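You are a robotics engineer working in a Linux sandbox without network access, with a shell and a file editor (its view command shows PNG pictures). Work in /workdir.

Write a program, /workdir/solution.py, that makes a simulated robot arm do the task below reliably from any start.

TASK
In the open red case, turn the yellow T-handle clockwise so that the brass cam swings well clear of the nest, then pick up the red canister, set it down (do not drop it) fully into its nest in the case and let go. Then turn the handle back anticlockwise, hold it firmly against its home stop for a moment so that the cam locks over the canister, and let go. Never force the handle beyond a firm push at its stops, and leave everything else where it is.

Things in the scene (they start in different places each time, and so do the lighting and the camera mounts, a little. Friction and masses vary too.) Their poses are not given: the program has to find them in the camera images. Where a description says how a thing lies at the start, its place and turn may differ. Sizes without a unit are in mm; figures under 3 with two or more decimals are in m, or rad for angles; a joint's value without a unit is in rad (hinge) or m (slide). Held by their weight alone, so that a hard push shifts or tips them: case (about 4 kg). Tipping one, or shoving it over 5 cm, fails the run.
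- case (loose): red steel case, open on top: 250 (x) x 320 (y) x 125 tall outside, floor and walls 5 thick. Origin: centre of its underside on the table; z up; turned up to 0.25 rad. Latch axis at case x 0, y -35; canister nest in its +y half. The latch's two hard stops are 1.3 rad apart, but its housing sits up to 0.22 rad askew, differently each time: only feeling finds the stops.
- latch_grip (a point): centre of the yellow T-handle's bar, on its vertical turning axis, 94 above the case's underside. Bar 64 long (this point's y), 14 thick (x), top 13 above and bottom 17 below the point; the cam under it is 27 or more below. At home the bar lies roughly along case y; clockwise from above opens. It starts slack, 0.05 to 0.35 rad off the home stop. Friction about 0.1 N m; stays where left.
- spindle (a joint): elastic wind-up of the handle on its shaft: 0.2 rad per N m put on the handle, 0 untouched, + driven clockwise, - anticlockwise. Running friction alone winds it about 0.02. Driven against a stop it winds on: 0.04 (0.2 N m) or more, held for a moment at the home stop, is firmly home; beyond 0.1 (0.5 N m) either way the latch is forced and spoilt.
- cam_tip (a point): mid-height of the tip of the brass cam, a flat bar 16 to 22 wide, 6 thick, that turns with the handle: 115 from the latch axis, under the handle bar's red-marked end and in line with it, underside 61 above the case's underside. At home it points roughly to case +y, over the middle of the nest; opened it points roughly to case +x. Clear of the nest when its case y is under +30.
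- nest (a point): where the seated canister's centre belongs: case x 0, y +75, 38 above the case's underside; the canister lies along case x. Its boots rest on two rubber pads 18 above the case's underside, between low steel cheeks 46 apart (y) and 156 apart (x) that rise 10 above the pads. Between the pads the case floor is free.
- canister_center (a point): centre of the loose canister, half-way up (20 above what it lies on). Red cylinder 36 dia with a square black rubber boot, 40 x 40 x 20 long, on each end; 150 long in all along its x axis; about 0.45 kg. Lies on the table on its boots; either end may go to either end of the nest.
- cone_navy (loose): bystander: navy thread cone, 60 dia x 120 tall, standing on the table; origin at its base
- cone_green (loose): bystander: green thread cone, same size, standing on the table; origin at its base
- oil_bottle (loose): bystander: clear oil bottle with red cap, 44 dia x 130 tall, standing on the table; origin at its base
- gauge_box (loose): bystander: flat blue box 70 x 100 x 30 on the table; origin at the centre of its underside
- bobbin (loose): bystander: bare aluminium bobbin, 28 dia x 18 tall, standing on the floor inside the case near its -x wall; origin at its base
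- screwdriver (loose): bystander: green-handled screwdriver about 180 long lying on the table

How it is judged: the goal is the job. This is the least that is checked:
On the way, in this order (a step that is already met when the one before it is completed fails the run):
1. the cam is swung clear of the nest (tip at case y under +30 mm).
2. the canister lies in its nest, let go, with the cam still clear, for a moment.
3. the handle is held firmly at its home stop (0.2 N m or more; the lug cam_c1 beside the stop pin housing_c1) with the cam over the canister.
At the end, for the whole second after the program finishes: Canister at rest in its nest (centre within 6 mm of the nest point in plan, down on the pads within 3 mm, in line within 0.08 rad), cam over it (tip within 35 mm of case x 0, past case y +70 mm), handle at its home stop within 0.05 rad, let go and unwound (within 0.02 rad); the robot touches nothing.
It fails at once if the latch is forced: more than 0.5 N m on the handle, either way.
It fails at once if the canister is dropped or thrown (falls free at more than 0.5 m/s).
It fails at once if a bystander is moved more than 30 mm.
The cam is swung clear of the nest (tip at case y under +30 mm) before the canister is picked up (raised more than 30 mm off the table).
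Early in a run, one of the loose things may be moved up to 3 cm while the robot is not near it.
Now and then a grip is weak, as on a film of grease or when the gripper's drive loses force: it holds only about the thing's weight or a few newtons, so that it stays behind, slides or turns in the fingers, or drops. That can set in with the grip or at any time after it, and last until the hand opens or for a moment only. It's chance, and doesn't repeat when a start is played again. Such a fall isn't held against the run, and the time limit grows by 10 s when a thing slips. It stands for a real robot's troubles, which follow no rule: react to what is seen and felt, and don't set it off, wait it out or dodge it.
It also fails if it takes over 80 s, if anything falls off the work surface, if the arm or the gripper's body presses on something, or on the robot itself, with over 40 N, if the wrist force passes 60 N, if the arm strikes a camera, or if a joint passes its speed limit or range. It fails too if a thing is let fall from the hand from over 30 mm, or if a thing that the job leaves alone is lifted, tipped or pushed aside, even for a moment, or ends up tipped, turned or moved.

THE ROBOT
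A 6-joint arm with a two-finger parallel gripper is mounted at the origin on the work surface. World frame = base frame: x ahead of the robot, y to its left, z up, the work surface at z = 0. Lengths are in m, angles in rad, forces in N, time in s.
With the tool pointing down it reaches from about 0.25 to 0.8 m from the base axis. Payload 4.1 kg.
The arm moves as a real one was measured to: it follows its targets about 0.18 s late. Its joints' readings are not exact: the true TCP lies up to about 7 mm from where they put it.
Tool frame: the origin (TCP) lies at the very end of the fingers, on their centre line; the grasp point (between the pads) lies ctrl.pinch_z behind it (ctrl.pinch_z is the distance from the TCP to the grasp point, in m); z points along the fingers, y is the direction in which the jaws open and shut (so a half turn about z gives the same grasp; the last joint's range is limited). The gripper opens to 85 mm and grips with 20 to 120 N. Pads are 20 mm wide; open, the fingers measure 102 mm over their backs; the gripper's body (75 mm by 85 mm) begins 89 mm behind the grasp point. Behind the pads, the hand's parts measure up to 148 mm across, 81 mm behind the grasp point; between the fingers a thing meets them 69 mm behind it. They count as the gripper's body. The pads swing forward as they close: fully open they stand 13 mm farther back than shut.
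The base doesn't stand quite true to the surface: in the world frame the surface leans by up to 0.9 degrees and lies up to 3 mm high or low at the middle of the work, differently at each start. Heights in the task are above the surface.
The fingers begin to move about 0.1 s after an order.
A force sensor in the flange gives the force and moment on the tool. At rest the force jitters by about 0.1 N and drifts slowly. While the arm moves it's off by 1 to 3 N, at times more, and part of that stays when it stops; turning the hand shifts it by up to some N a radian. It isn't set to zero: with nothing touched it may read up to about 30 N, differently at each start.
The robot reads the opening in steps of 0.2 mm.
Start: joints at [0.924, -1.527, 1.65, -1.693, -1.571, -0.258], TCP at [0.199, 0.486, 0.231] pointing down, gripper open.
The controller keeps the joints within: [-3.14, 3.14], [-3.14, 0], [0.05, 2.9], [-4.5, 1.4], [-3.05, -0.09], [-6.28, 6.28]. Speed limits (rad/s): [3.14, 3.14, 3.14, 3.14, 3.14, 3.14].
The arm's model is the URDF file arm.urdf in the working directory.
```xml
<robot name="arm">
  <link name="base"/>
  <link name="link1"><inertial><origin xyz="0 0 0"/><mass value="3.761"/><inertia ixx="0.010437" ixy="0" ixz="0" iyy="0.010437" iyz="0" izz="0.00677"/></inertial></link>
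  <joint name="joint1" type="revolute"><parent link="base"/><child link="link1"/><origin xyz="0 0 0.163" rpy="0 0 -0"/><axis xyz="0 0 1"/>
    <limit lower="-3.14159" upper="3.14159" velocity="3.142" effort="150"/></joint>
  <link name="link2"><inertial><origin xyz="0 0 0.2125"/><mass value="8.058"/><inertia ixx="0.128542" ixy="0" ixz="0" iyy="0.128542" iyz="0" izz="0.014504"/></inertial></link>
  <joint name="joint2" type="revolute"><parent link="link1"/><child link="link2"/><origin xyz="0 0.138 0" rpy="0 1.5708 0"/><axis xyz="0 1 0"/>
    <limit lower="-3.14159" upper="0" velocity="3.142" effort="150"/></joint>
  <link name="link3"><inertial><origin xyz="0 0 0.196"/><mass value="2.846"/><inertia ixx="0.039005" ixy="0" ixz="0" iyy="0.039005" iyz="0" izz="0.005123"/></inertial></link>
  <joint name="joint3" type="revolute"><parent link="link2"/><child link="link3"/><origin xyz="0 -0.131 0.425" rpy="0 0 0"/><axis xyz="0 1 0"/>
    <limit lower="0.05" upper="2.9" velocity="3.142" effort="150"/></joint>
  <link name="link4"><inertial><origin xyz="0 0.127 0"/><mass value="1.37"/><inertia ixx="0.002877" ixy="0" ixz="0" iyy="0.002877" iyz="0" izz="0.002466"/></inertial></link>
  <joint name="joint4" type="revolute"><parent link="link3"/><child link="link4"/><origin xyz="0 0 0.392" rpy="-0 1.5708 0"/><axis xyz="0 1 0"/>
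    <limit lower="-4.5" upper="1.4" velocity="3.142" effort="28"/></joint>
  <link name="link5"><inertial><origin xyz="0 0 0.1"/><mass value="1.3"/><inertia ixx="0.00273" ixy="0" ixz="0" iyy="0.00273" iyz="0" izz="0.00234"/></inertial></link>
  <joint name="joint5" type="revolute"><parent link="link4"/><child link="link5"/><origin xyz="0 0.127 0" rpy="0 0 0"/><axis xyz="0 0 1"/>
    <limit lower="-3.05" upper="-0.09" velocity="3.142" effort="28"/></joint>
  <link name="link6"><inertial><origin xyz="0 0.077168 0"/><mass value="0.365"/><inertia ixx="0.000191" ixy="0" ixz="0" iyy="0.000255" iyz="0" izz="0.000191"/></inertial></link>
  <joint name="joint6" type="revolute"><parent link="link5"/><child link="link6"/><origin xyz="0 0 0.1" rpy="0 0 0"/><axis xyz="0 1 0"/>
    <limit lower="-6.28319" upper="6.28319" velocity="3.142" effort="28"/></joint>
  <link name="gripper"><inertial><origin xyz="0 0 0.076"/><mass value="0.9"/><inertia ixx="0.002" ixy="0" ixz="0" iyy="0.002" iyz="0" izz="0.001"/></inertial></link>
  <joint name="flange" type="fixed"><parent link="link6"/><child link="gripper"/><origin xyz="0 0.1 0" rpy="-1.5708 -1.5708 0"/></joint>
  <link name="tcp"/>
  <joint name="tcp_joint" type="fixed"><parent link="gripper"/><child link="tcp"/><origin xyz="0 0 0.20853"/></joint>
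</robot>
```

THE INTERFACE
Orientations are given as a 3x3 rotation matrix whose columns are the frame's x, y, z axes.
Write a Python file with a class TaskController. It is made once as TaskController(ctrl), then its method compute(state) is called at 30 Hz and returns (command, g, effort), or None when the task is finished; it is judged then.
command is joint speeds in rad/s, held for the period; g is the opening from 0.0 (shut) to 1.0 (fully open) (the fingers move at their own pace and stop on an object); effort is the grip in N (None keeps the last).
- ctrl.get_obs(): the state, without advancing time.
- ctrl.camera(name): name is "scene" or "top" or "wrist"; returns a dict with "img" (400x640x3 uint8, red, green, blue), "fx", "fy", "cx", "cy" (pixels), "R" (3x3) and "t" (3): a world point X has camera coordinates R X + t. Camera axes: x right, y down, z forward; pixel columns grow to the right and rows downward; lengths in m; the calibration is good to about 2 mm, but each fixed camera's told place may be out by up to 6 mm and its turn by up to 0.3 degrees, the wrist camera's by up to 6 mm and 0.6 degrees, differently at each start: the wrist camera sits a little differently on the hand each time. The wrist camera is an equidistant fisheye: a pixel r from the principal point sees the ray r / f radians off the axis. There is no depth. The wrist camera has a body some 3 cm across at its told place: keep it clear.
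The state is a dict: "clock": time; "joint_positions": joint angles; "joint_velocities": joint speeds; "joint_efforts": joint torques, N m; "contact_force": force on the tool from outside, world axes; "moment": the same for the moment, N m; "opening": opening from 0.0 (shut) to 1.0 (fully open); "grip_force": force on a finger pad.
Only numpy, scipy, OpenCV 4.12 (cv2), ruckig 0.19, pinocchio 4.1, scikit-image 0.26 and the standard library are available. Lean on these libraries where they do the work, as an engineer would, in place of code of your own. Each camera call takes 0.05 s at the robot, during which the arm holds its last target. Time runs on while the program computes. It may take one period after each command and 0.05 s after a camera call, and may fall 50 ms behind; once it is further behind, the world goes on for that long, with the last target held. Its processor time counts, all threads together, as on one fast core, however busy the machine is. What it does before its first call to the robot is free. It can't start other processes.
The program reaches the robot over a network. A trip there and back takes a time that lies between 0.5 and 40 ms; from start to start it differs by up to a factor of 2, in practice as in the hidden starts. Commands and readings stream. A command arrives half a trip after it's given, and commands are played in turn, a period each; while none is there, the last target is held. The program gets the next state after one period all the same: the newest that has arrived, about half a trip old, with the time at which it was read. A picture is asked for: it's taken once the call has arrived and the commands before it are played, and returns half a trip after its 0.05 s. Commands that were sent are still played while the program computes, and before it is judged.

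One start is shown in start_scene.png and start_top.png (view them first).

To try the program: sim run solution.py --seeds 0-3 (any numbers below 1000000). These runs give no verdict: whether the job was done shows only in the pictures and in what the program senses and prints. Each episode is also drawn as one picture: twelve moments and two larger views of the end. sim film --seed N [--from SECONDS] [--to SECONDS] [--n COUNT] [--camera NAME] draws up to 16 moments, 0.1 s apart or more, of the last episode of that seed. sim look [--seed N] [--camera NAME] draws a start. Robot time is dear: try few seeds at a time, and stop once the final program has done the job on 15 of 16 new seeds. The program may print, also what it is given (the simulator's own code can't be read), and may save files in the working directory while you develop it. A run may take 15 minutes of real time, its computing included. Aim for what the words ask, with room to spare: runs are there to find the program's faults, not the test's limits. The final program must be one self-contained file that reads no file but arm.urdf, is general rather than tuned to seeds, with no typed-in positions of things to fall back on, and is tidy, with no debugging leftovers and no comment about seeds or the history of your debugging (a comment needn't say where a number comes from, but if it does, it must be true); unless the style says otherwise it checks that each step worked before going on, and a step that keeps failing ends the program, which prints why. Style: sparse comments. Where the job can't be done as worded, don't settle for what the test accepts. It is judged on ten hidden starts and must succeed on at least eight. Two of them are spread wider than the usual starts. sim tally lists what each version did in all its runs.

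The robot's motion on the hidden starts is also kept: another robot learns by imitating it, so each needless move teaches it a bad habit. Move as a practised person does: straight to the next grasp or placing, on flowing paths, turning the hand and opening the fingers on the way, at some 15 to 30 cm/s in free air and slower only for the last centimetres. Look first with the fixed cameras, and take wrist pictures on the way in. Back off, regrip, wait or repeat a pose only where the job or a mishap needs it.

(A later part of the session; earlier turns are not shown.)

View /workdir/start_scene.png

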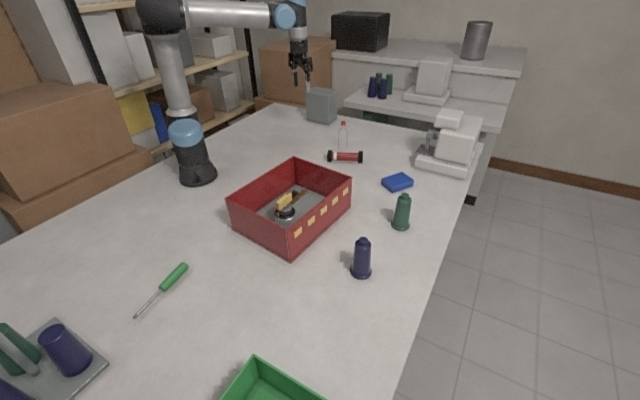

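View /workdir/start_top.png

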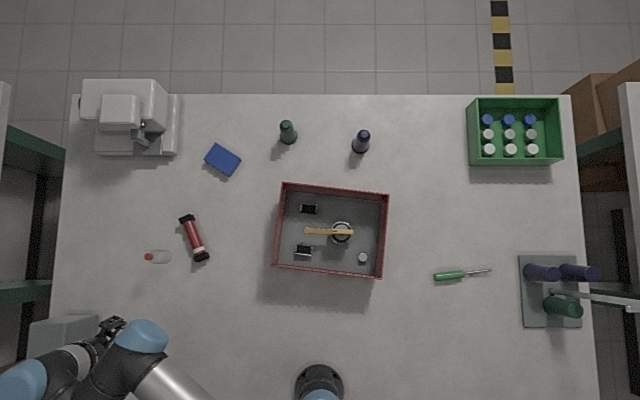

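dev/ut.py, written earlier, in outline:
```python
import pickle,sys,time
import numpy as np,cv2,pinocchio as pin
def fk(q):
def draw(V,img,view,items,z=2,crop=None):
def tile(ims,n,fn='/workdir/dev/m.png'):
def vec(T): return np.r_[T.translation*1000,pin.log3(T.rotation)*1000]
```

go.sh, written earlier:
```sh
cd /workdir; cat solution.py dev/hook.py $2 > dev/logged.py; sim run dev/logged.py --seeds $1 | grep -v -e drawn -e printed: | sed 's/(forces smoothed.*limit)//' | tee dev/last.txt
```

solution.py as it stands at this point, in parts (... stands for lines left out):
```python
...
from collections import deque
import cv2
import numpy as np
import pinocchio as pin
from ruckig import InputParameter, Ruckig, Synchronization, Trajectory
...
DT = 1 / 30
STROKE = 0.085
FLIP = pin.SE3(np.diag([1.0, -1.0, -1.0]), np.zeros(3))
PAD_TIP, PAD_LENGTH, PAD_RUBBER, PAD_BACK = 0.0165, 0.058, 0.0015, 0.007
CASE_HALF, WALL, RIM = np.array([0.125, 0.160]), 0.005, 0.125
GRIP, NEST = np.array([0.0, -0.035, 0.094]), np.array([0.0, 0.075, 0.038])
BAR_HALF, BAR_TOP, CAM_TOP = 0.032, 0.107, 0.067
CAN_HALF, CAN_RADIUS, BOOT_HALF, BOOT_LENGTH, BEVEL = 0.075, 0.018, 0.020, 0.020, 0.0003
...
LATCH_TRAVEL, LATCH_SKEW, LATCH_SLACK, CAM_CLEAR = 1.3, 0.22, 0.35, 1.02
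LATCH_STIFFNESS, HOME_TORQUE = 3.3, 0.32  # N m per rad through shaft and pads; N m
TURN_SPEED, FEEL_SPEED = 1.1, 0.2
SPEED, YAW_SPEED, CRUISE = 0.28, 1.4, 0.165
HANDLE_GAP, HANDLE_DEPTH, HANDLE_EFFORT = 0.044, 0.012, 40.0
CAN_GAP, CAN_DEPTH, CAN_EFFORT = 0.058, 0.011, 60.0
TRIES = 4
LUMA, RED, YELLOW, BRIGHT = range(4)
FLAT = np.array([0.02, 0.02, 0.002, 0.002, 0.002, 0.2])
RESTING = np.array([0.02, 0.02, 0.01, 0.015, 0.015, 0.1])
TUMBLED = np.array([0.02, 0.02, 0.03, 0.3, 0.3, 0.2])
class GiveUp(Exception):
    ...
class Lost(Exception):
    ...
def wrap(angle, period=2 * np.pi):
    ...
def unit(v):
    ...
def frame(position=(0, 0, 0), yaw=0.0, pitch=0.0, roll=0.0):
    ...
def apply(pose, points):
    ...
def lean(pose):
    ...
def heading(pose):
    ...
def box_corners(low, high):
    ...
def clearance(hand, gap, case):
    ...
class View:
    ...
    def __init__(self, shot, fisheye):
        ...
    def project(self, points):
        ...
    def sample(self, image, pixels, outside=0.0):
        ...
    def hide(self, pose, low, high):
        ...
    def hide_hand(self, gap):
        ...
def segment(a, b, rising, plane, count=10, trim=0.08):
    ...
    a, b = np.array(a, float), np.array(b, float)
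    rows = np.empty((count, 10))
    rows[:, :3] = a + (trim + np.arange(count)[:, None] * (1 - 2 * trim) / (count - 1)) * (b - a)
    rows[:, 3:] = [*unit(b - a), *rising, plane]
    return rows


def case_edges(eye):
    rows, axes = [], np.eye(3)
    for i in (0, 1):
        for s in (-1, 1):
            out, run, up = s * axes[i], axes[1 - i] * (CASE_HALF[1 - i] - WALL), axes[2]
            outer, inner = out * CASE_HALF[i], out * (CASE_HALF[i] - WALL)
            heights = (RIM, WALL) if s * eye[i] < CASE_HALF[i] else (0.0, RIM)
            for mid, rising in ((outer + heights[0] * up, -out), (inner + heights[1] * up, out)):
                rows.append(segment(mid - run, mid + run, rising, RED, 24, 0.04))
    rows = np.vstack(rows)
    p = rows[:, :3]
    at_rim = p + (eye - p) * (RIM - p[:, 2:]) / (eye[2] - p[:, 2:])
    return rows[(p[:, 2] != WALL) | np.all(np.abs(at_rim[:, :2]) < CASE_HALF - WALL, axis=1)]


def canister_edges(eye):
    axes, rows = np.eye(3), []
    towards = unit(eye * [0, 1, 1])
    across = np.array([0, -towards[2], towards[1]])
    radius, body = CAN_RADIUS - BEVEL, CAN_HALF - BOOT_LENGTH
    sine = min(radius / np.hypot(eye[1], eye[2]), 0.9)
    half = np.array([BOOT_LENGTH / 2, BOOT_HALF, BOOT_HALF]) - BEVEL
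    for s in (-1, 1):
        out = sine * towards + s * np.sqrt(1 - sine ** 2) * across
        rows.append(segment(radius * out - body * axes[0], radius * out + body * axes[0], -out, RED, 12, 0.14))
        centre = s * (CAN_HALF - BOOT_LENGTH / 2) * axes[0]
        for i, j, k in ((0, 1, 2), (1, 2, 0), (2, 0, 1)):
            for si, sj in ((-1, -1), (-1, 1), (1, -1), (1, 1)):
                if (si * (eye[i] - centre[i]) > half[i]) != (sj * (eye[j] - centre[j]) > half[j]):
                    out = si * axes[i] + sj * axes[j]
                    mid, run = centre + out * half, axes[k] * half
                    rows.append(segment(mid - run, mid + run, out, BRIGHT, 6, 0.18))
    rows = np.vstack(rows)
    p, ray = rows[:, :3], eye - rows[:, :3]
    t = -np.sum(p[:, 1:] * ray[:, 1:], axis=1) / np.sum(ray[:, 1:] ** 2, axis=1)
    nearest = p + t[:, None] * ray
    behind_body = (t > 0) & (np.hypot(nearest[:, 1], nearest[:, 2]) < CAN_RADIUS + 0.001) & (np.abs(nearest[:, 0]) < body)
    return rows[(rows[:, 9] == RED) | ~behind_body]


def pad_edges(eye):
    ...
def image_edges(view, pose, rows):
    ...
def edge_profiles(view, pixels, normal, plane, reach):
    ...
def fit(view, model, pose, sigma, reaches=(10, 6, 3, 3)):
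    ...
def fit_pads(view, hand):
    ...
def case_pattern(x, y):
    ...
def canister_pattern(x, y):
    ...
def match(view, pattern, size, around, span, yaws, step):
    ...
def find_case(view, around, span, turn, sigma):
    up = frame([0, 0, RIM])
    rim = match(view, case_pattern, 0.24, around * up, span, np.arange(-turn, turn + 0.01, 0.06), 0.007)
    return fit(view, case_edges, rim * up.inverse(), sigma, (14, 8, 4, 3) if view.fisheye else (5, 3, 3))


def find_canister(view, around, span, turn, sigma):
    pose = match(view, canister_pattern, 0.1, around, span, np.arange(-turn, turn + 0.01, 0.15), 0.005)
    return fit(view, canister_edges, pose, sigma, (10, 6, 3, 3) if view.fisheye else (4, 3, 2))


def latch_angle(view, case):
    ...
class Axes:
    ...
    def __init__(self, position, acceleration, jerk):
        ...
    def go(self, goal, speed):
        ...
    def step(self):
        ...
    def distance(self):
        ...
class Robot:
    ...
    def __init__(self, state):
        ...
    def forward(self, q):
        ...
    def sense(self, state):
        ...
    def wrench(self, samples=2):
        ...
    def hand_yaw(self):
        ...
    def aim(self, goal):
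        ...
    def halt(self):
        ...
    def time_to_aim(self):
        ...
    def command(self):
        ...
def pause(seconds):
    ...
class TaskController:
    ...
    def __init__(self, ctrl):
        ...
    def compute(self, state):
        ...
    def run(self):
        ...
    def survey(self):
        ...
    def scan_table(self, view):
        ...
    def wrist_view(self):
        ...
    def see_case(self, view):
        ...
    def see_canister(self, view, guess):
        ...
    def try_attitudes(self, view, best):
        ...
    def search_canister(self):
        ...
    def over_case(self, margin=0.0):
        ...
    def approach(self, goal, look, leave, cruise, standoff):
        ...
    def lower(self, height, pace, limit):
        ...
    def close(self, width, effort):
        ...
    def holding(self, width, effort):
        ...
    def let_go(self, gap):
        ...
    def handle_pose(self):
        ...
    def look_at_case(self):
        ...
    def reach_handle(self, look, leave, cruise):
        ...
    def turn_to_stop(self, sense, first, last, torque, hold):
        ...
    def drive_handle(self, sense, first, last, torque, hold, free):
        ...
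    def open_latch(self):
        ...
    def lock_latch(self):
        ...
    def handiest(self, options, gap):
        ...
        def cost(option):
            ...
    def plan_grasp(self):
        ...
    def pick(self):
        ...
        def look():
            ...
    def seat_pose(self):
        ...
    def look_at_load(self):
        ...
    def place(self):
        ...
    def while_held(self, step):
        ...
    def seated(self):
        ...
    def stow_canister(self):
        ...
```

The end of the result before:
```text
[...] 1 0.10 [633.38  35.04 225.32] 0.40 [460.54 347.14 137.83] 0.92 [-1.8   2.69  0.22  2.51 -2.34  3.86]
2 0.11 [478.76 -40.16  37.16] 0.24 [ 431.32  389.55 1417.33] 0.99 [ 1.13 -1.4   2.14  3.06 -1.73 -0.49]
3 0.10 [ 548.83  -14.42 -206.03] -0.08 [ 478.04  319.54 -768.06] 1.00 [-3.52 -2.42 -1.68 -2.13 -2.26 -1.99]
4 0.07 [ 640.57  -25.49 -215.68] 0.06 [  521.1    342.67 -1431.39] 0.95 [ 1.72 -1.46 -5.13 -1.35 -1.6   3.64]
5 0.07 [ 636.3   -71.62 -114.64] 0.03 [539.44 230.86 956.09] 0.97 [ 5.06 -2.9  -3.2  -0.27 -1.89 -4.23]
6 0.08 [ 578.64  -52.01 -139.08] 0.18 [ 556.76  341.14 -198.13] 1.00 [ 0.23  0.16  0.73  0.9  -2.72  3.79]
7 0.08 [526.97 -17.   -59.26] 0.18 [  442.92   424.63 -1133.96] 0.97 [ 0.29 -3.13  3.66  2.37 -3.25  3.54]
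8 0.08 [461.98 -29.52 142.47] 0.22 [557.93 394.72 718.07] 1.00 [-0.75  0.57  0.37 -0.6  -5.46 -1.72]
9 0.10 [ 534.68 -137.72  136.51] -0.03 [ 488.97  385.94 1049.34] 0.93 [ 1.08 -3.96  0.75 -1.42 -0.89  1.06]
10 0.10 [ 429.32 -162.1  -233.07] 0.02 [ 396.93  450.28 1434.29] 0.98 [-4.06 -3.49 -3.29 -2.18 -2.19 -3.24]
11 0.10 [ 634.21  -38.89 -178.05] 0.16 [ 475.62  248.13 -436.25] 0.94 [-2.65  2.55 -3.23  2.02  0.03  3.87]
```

```bash
cd /workdir; bash dev/go.sh 0-3
cat > dev/an.py <<'E'
from ut import *
sys.path.insert(0,'/workdir')
import solution as V
def load(n): return pickle.load(open(f'/workdir/dev/{n}.pkl','rb'))
def fits(n):
    log,pics,F,msg=load(n)
    for f in F:
        P=pin.SE3(f['pose']);ex=''
        if f['hand'] is not None and f['model']=='canister_edges': ex=vec(pin.SE3(f['hand']).inverse()*P)
        if f['model']=='case_edges': ex=V.apply(P,V.NEST)*1000
        print('%2d %5.2f %-40s %-6s %.2f %.3f'%(f['view'],pics[f['view']][2],pics[f['view']][3][-40:],f['model'][:4],f['share'],f['cpu']),vec(P).round(1),ex)
def graph(n,t0=0,t1=99):
    log,pics,F,msg=load(n);log=[l for l in log if t0<=l['clock']<=t1]
    A=lambda n:np.array([l[n] for l in log]);t=A('clock');T=[fk(q)*V.FLIP for q in A('joint_positions')]
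    P=np.array([x.translation for x in T]);v=np.gradient(P,t,axis=0);F=A('contact_force');M=A('moment')
    return plot(t,[('v xy,z',np.c_[np.hypot(v[:,0],v[:,1]),v[:,2]]),('z',np.c_[P[:,2],A('ref')[:,2]]),('yaw',np.c_[np.unwrap([V.heading(x) for x in T]),A('ref')[:,3]]),('F',F-F[0]),('Mxy',(M-M[0])[:,:2]),('Mz',(M-M[0])[:,2]),('open/grip',np.c_[A('opening')*85,A('grip_force')])],h=160)
def views(n,ids=None,z=1):
    log,pics,F,msg=load(n);ims=[]
    for i,(sh,fe,t,tag) in enumerate(pics):
        if ids and i not in ids: continue
        v=V.View(sh,fe);fs=[f for f in F if f['view']==i];best={}
        for f in fs:
            v.pose=pin.SE3(f['cam'])
            if f['share']>=best.get(f['model'],{'share':-1})['share']:best[f['model']]=f
        im=draw(V,sh['img'],v,[(getattr(V,m),pin.SE3(f['pose'])) for m,f in best.items()],z)
        cv2.putText(im,'%d %.1f '%(i,t)+' '.join('%.2f'%f['share'] for f in best.values()),(5,20),0,.6,(0,255,255),2);ims.append(im)
    return ims
if __name__=='__main__':
    n=sys.argv[1];fits(n);cv2.imwrite('dev/g.png',graph(n,*map(float,sys.argv[2:4])));tile(views(n)[:18],3)
E
python dev/an.py $(grep -m1 ' log ' dev/last.txt | awk '{print $2}')
```

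```text
seed 0: stopped at 54.23 s: the force at the wrist passed 60 N (54.23 s)
  peaks : {'wrist_N': 64.87, 'joint_speed': 0.44}
    18.1 The canister is not seated; picking it up again.
    28.4 The canister is not seated; picking it up again.
    41.1 The canister is not seated; picking it up again.
    54.2 The canister caught on the nest's cheeks; lining it up again.
seed 1: ran (26.4 s)
  peaks : {'wrist_N': 26.66, 'joint_speed': 0.35}
    25.1 Done: the canister is seated and the latch is home.
    log r524804
seed 2: stopped at 49.64 s: the arm or the gripper's body pressed on something with over 40 N (gripper body on case_c4) (49.64 s)
  peaks : {'wrist_N': 41.14, 'joint_speed': 0.52}
    17.1 The canister is not seated; picking it up again.
    30.3 The canister is not seated; picking it up again.
    38.2 The canister caught on the nest's cheeks; lining it up again.
    40.8 The canister is not seated; picking it up again.
seed 3: ran (26.92 s)
  peaks : {'wrist_N': 39.91, 'joint_speed': 0.35}
    25.6 Done: the canister is seated and the latch is home.
    log r312063
4 run
 1  0.00                                          pad_   0.92 0.004 [ 195.8  485.2  231.4    3.2   -0.6 1185.9] 
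 0  0.00                                          case   0.83 0.005 [633.4  35.1   0.1   0.5   0.9 226.2] [616.66 108.13  38.12]
 0  0.00                                          cani   0.92 0.004 [460.5 347.3  19.4   0.1   0.  138.1] 
 2  2.35 open_latch/reach_handle/approach         case   1.00 0.005 [630.6  23.7  -5.7  -3.4  26.1 219. ] [615.24  97.11  32.23]
 3  3.22 open_latch/reach_handle/approach         case   0.98 0.004 [630.9  25.1  -5.3  -3.1  32.4 218.7] [615.81  98.53  32.67]
 4  7.98 open_latch/pause                         case   0.97 0.004 [630.6  25.5  -4.5   9.   38.8 221.5] [615.63  98.52  34.5 ]
 5  9.72 stow_canister/pick/approach              cani   0.32 0.005 [464.  352.7  20.7  -0.6   1.1 117.1] [ -36.1   127.8  -144.31   -0.48    1.25  -41.02]
 5  9.72 stow_canister/pick/approach              cani   0.98 0.004 [479.8 332.2   3.2  -6.    5.1 130.7] [ -23.75  105.02 -161.87   -5.61    5.66  -27.42]
 6 10.82 stow_canister/pick/approach              cani   0.83 0.005 [482.6 326.3  11.7 -18.9  10.6 137.9] [  1.71  -6.88 -55.59 -18.12  11.8    7.34]
 6 10.82 stow_canister/pick/approach              cani   0.85 0.004 [482.5 326.3  11.7 -18.3  10.3 137.8] [  1.7   -6.88 -55.64 -17.61  11.42   7.29]
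 7 13.94 stow_canister/while_held/place/approach  cani   1.00 0.004 [549.4 214.4 175.9   7.4  42.4 203.8] [  0.5    0.67  11.35 -18.19  14.56   0.4 ]
 7 13.94 stow_canister/while_held/place/approach  case   0.94 0.004 [629.3  22.9  -6.4  -5.1  33.8 219.5] [614.18  96.47  31.49]
 8 15.07 stow_canister/while_held/place/approach  cani   0.85 0.004 [614.3  97.1  91.6   6.   31.9 207.9] [  0.57   1.28  11.21  -7.52  10.5  -11.07]
 8 15.07 stow_canister/while_held/place/approach  case   0.97 0.001 [629.7  25.5  -5.2  -8.6  38.9 217.3] [614.98  99.18  32.41]
 9 17.36 stow_canister/seated/pause               case   0.91 0.002 [630.5  24.4  -4.1   4.   37.6 219.1] [615.65  97.61  34.51]
 9 17.36 stow_canister/seated/pause               cani   0.84 0.007 [614.8  98.6  30.5  29.7  45.7 230.4] [ 0.88  0.63 -5.24 30.77 11.79  2.66]
10 17.98 lock_latch/reach_handle/approach         case   0.98 0.005 [629.9  25.   -5.1  -3.6  35.2 217.2] [615.06  98.5   32.88]
11 18.64 lock_latch/reach_handle/approach         case   0.99 0.003 [630.8  25.6  -5.1  11.2  34.9 219.8] [615.78  98.53  33.97]
12 25.00 lock_latch/pause                         case   1.00 0.004 [631.5  24.6  -5.3   1.8  31.2 217.9] [616.44  97.9   33.03]
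```

View /workdir/dev/g.png

```bash
cd /workdir; ls pics; sim film --seed 2 --from 15.5 --to 49.6 --n 16 --camera wrist; sim film --seed 0 --from 16.5 --to 54 --n 16 --camera wrist; python dev/an.py r312063
```

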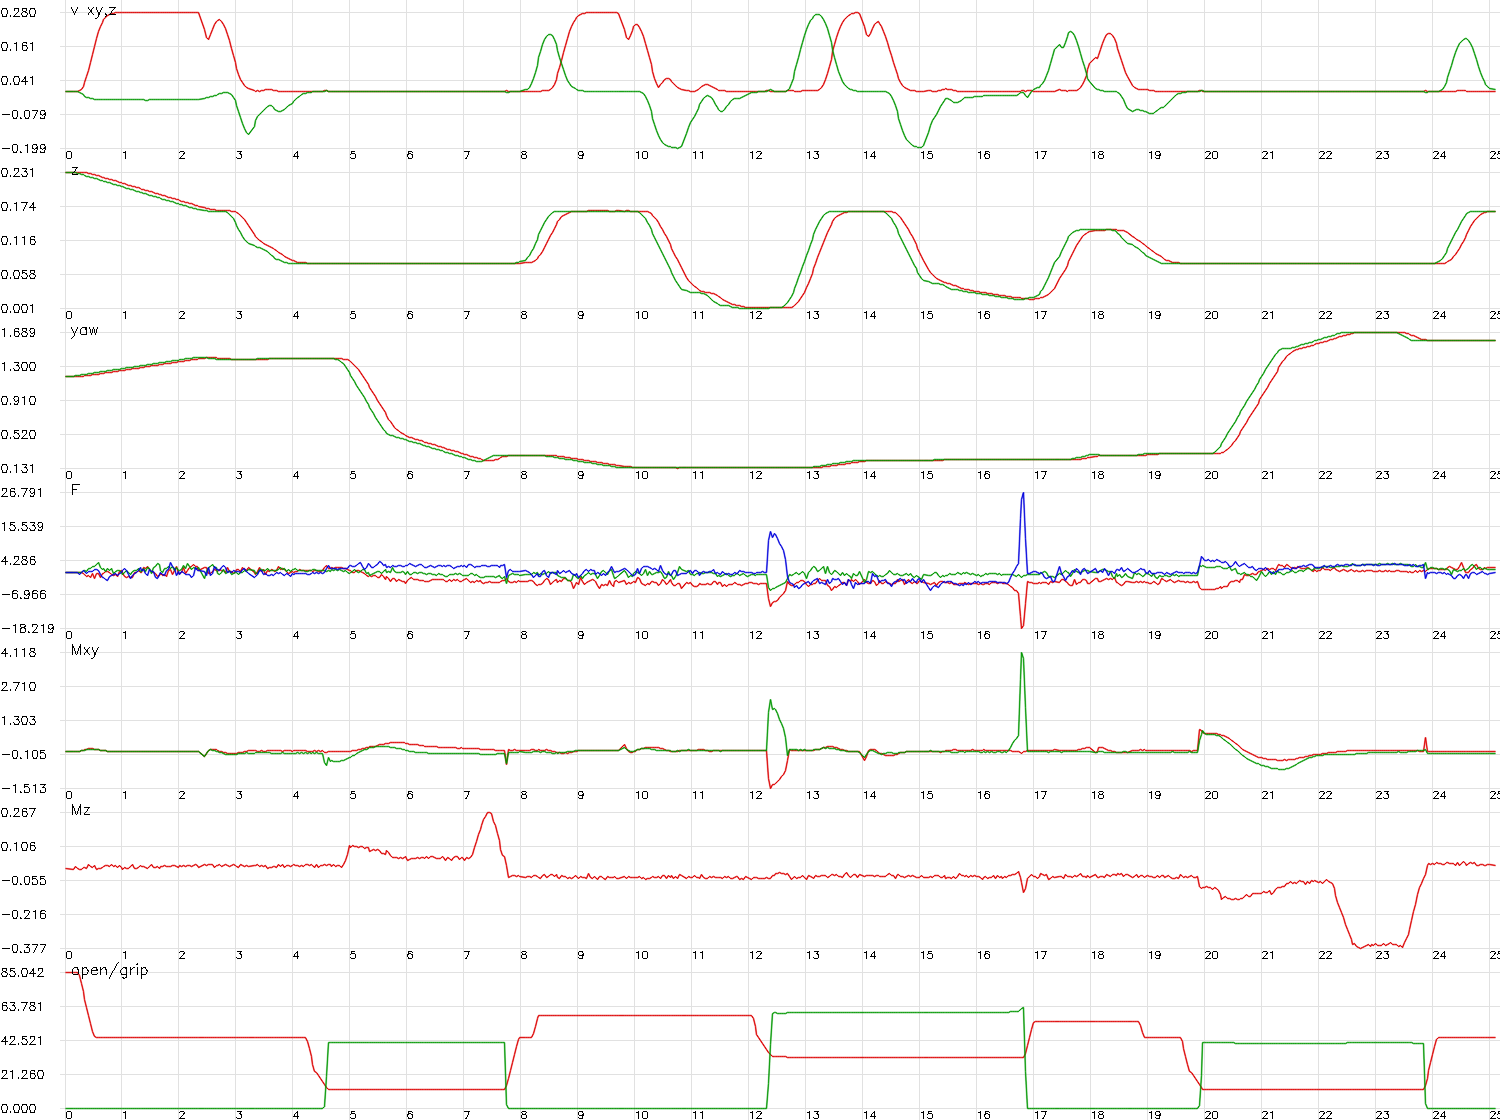

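```text
film_15_0.png
film_15_1.png
film_15_2.png
film_19_0.png
film_19_1.png
film_19_2.png
film_19_3.png
look_1.png
picture: /workdir/pics/part_0_2.png
picture: /workdir/pics/part_1_0.png
 1  0.00                                          pad_   0.84 0.008 [ 200.7  486.3  233.3    4.2    0.6 1181.8] 
 0  0.00                                          case   0.95 0.008 [478.7 -40.2   2.9  -0.3  -1.4  37.4] [475.87  34.8   40.88]
 0  0.00                                          cani   0.99 0.004 [ 431.4  389.7   19.6   -0.     0.  1417.8] 
 2  2.27 open_latch/reach_handle/approach         case   1.00 0.002 [471.7 -36.9  -8.3   5.2   0.3  38.4] [468.87  37.88  30.04]
 3  3.10 open_latch/reach_handle/approach         case   1.00 0.001 [472.1 -35.8  -7.7   5.6   1.9  38.7] [469.32  38.98  30.73]
 4  8.10 open_latch/pause                         case   0.98 0.006 [471.7 -35.2  -6.6  15.4   6.2  40.6] [468.91  39.12  32.53]
 5 10.09 stow_canister/pick/approach              cani   0.31 0.001 [ 434.7  385.    13.6   -3.4    1.8 1448.8] [ 108.21   49.25 -151.57   -1.55    3.18  231.07]
 5 10.09 stow_canister/pick/approach              cani   0.97 0.004 [ 445.7  383.7   11.1    1.2   -5.2 1411.9] [ 110.8    38.48 -154.04   -1.81   -4.59  194.21]
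 6 11.22 stow_canister/pick/approach              cani   0.96 0.004 [ 446.5  382.9   10.5   -5.4  -16.6 1413.8] [ -1.01  -0.7  -63.47 -13.72  -8.4    1.87]
 7 14.61 stow_canister/while_held/place/approach  cani   0.91 0.005 [462.  166.3 176.1  23.1 -16.  410.1] [  0.81   0.39  11.21 -12.13 -23.72  -5.19]
 7 14.61 stow_canister/while_held/place/approach  case   0.98 0.003 [469.8 -38.1  -7.3   1.4   7.8  36.5] [467.34  36.85  30.77]
 8 15.74 stow_canister/while_held/place/approach  cani   0.89 0.004 [466.8  37.   92.1   3.   35.9  31.8] [ -0.01   0.65  11.7  -10.04   3.62 -10.12]
 8 15.74 stow_canister/while_held/place/approach  case   0.97 0.002 [471.  -35.4  -7.6   0.2   8.2  36. ] [468.62  39.52  30.45]
 9 17.97 stow_canister/seated/pause               case   0.91 0.005 [471.5 -35.7  -7.1   2.6   1.8  35. ] [468.97  39.13  31.09]
 9 17.97 stow_canister/seated/pause               cani   0.77 0.008 [468.8  38.9  31.4 -34.3  19.7  33.3] [  0.34  -0.19  -3.39 -44.62  14.78 -12.96]
10 18.62 lock_latch/reach_handle/approach         case   0.99 0.004 [471.2 -35.8  -7.6   2.9   6.7  33.9] [468.96  39.06  30.66]
11 19.26 lock_latch/reach_handle/approach         case   0.99 0.006 [471.9 -35.1  -7.2  15.7   5.2  37.4] [469.33  39.25  31.95]
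12 25.52 lock_latch/pause                         case   1.00 0.004 [472.8 -36.1  -7.8   7.6   1.2  36.4] [470.12  38.55  30.81]
```

View /workdir/pics/part_0_2.png

View /workdir/dev/g.png

View /workdir/dev/m.png

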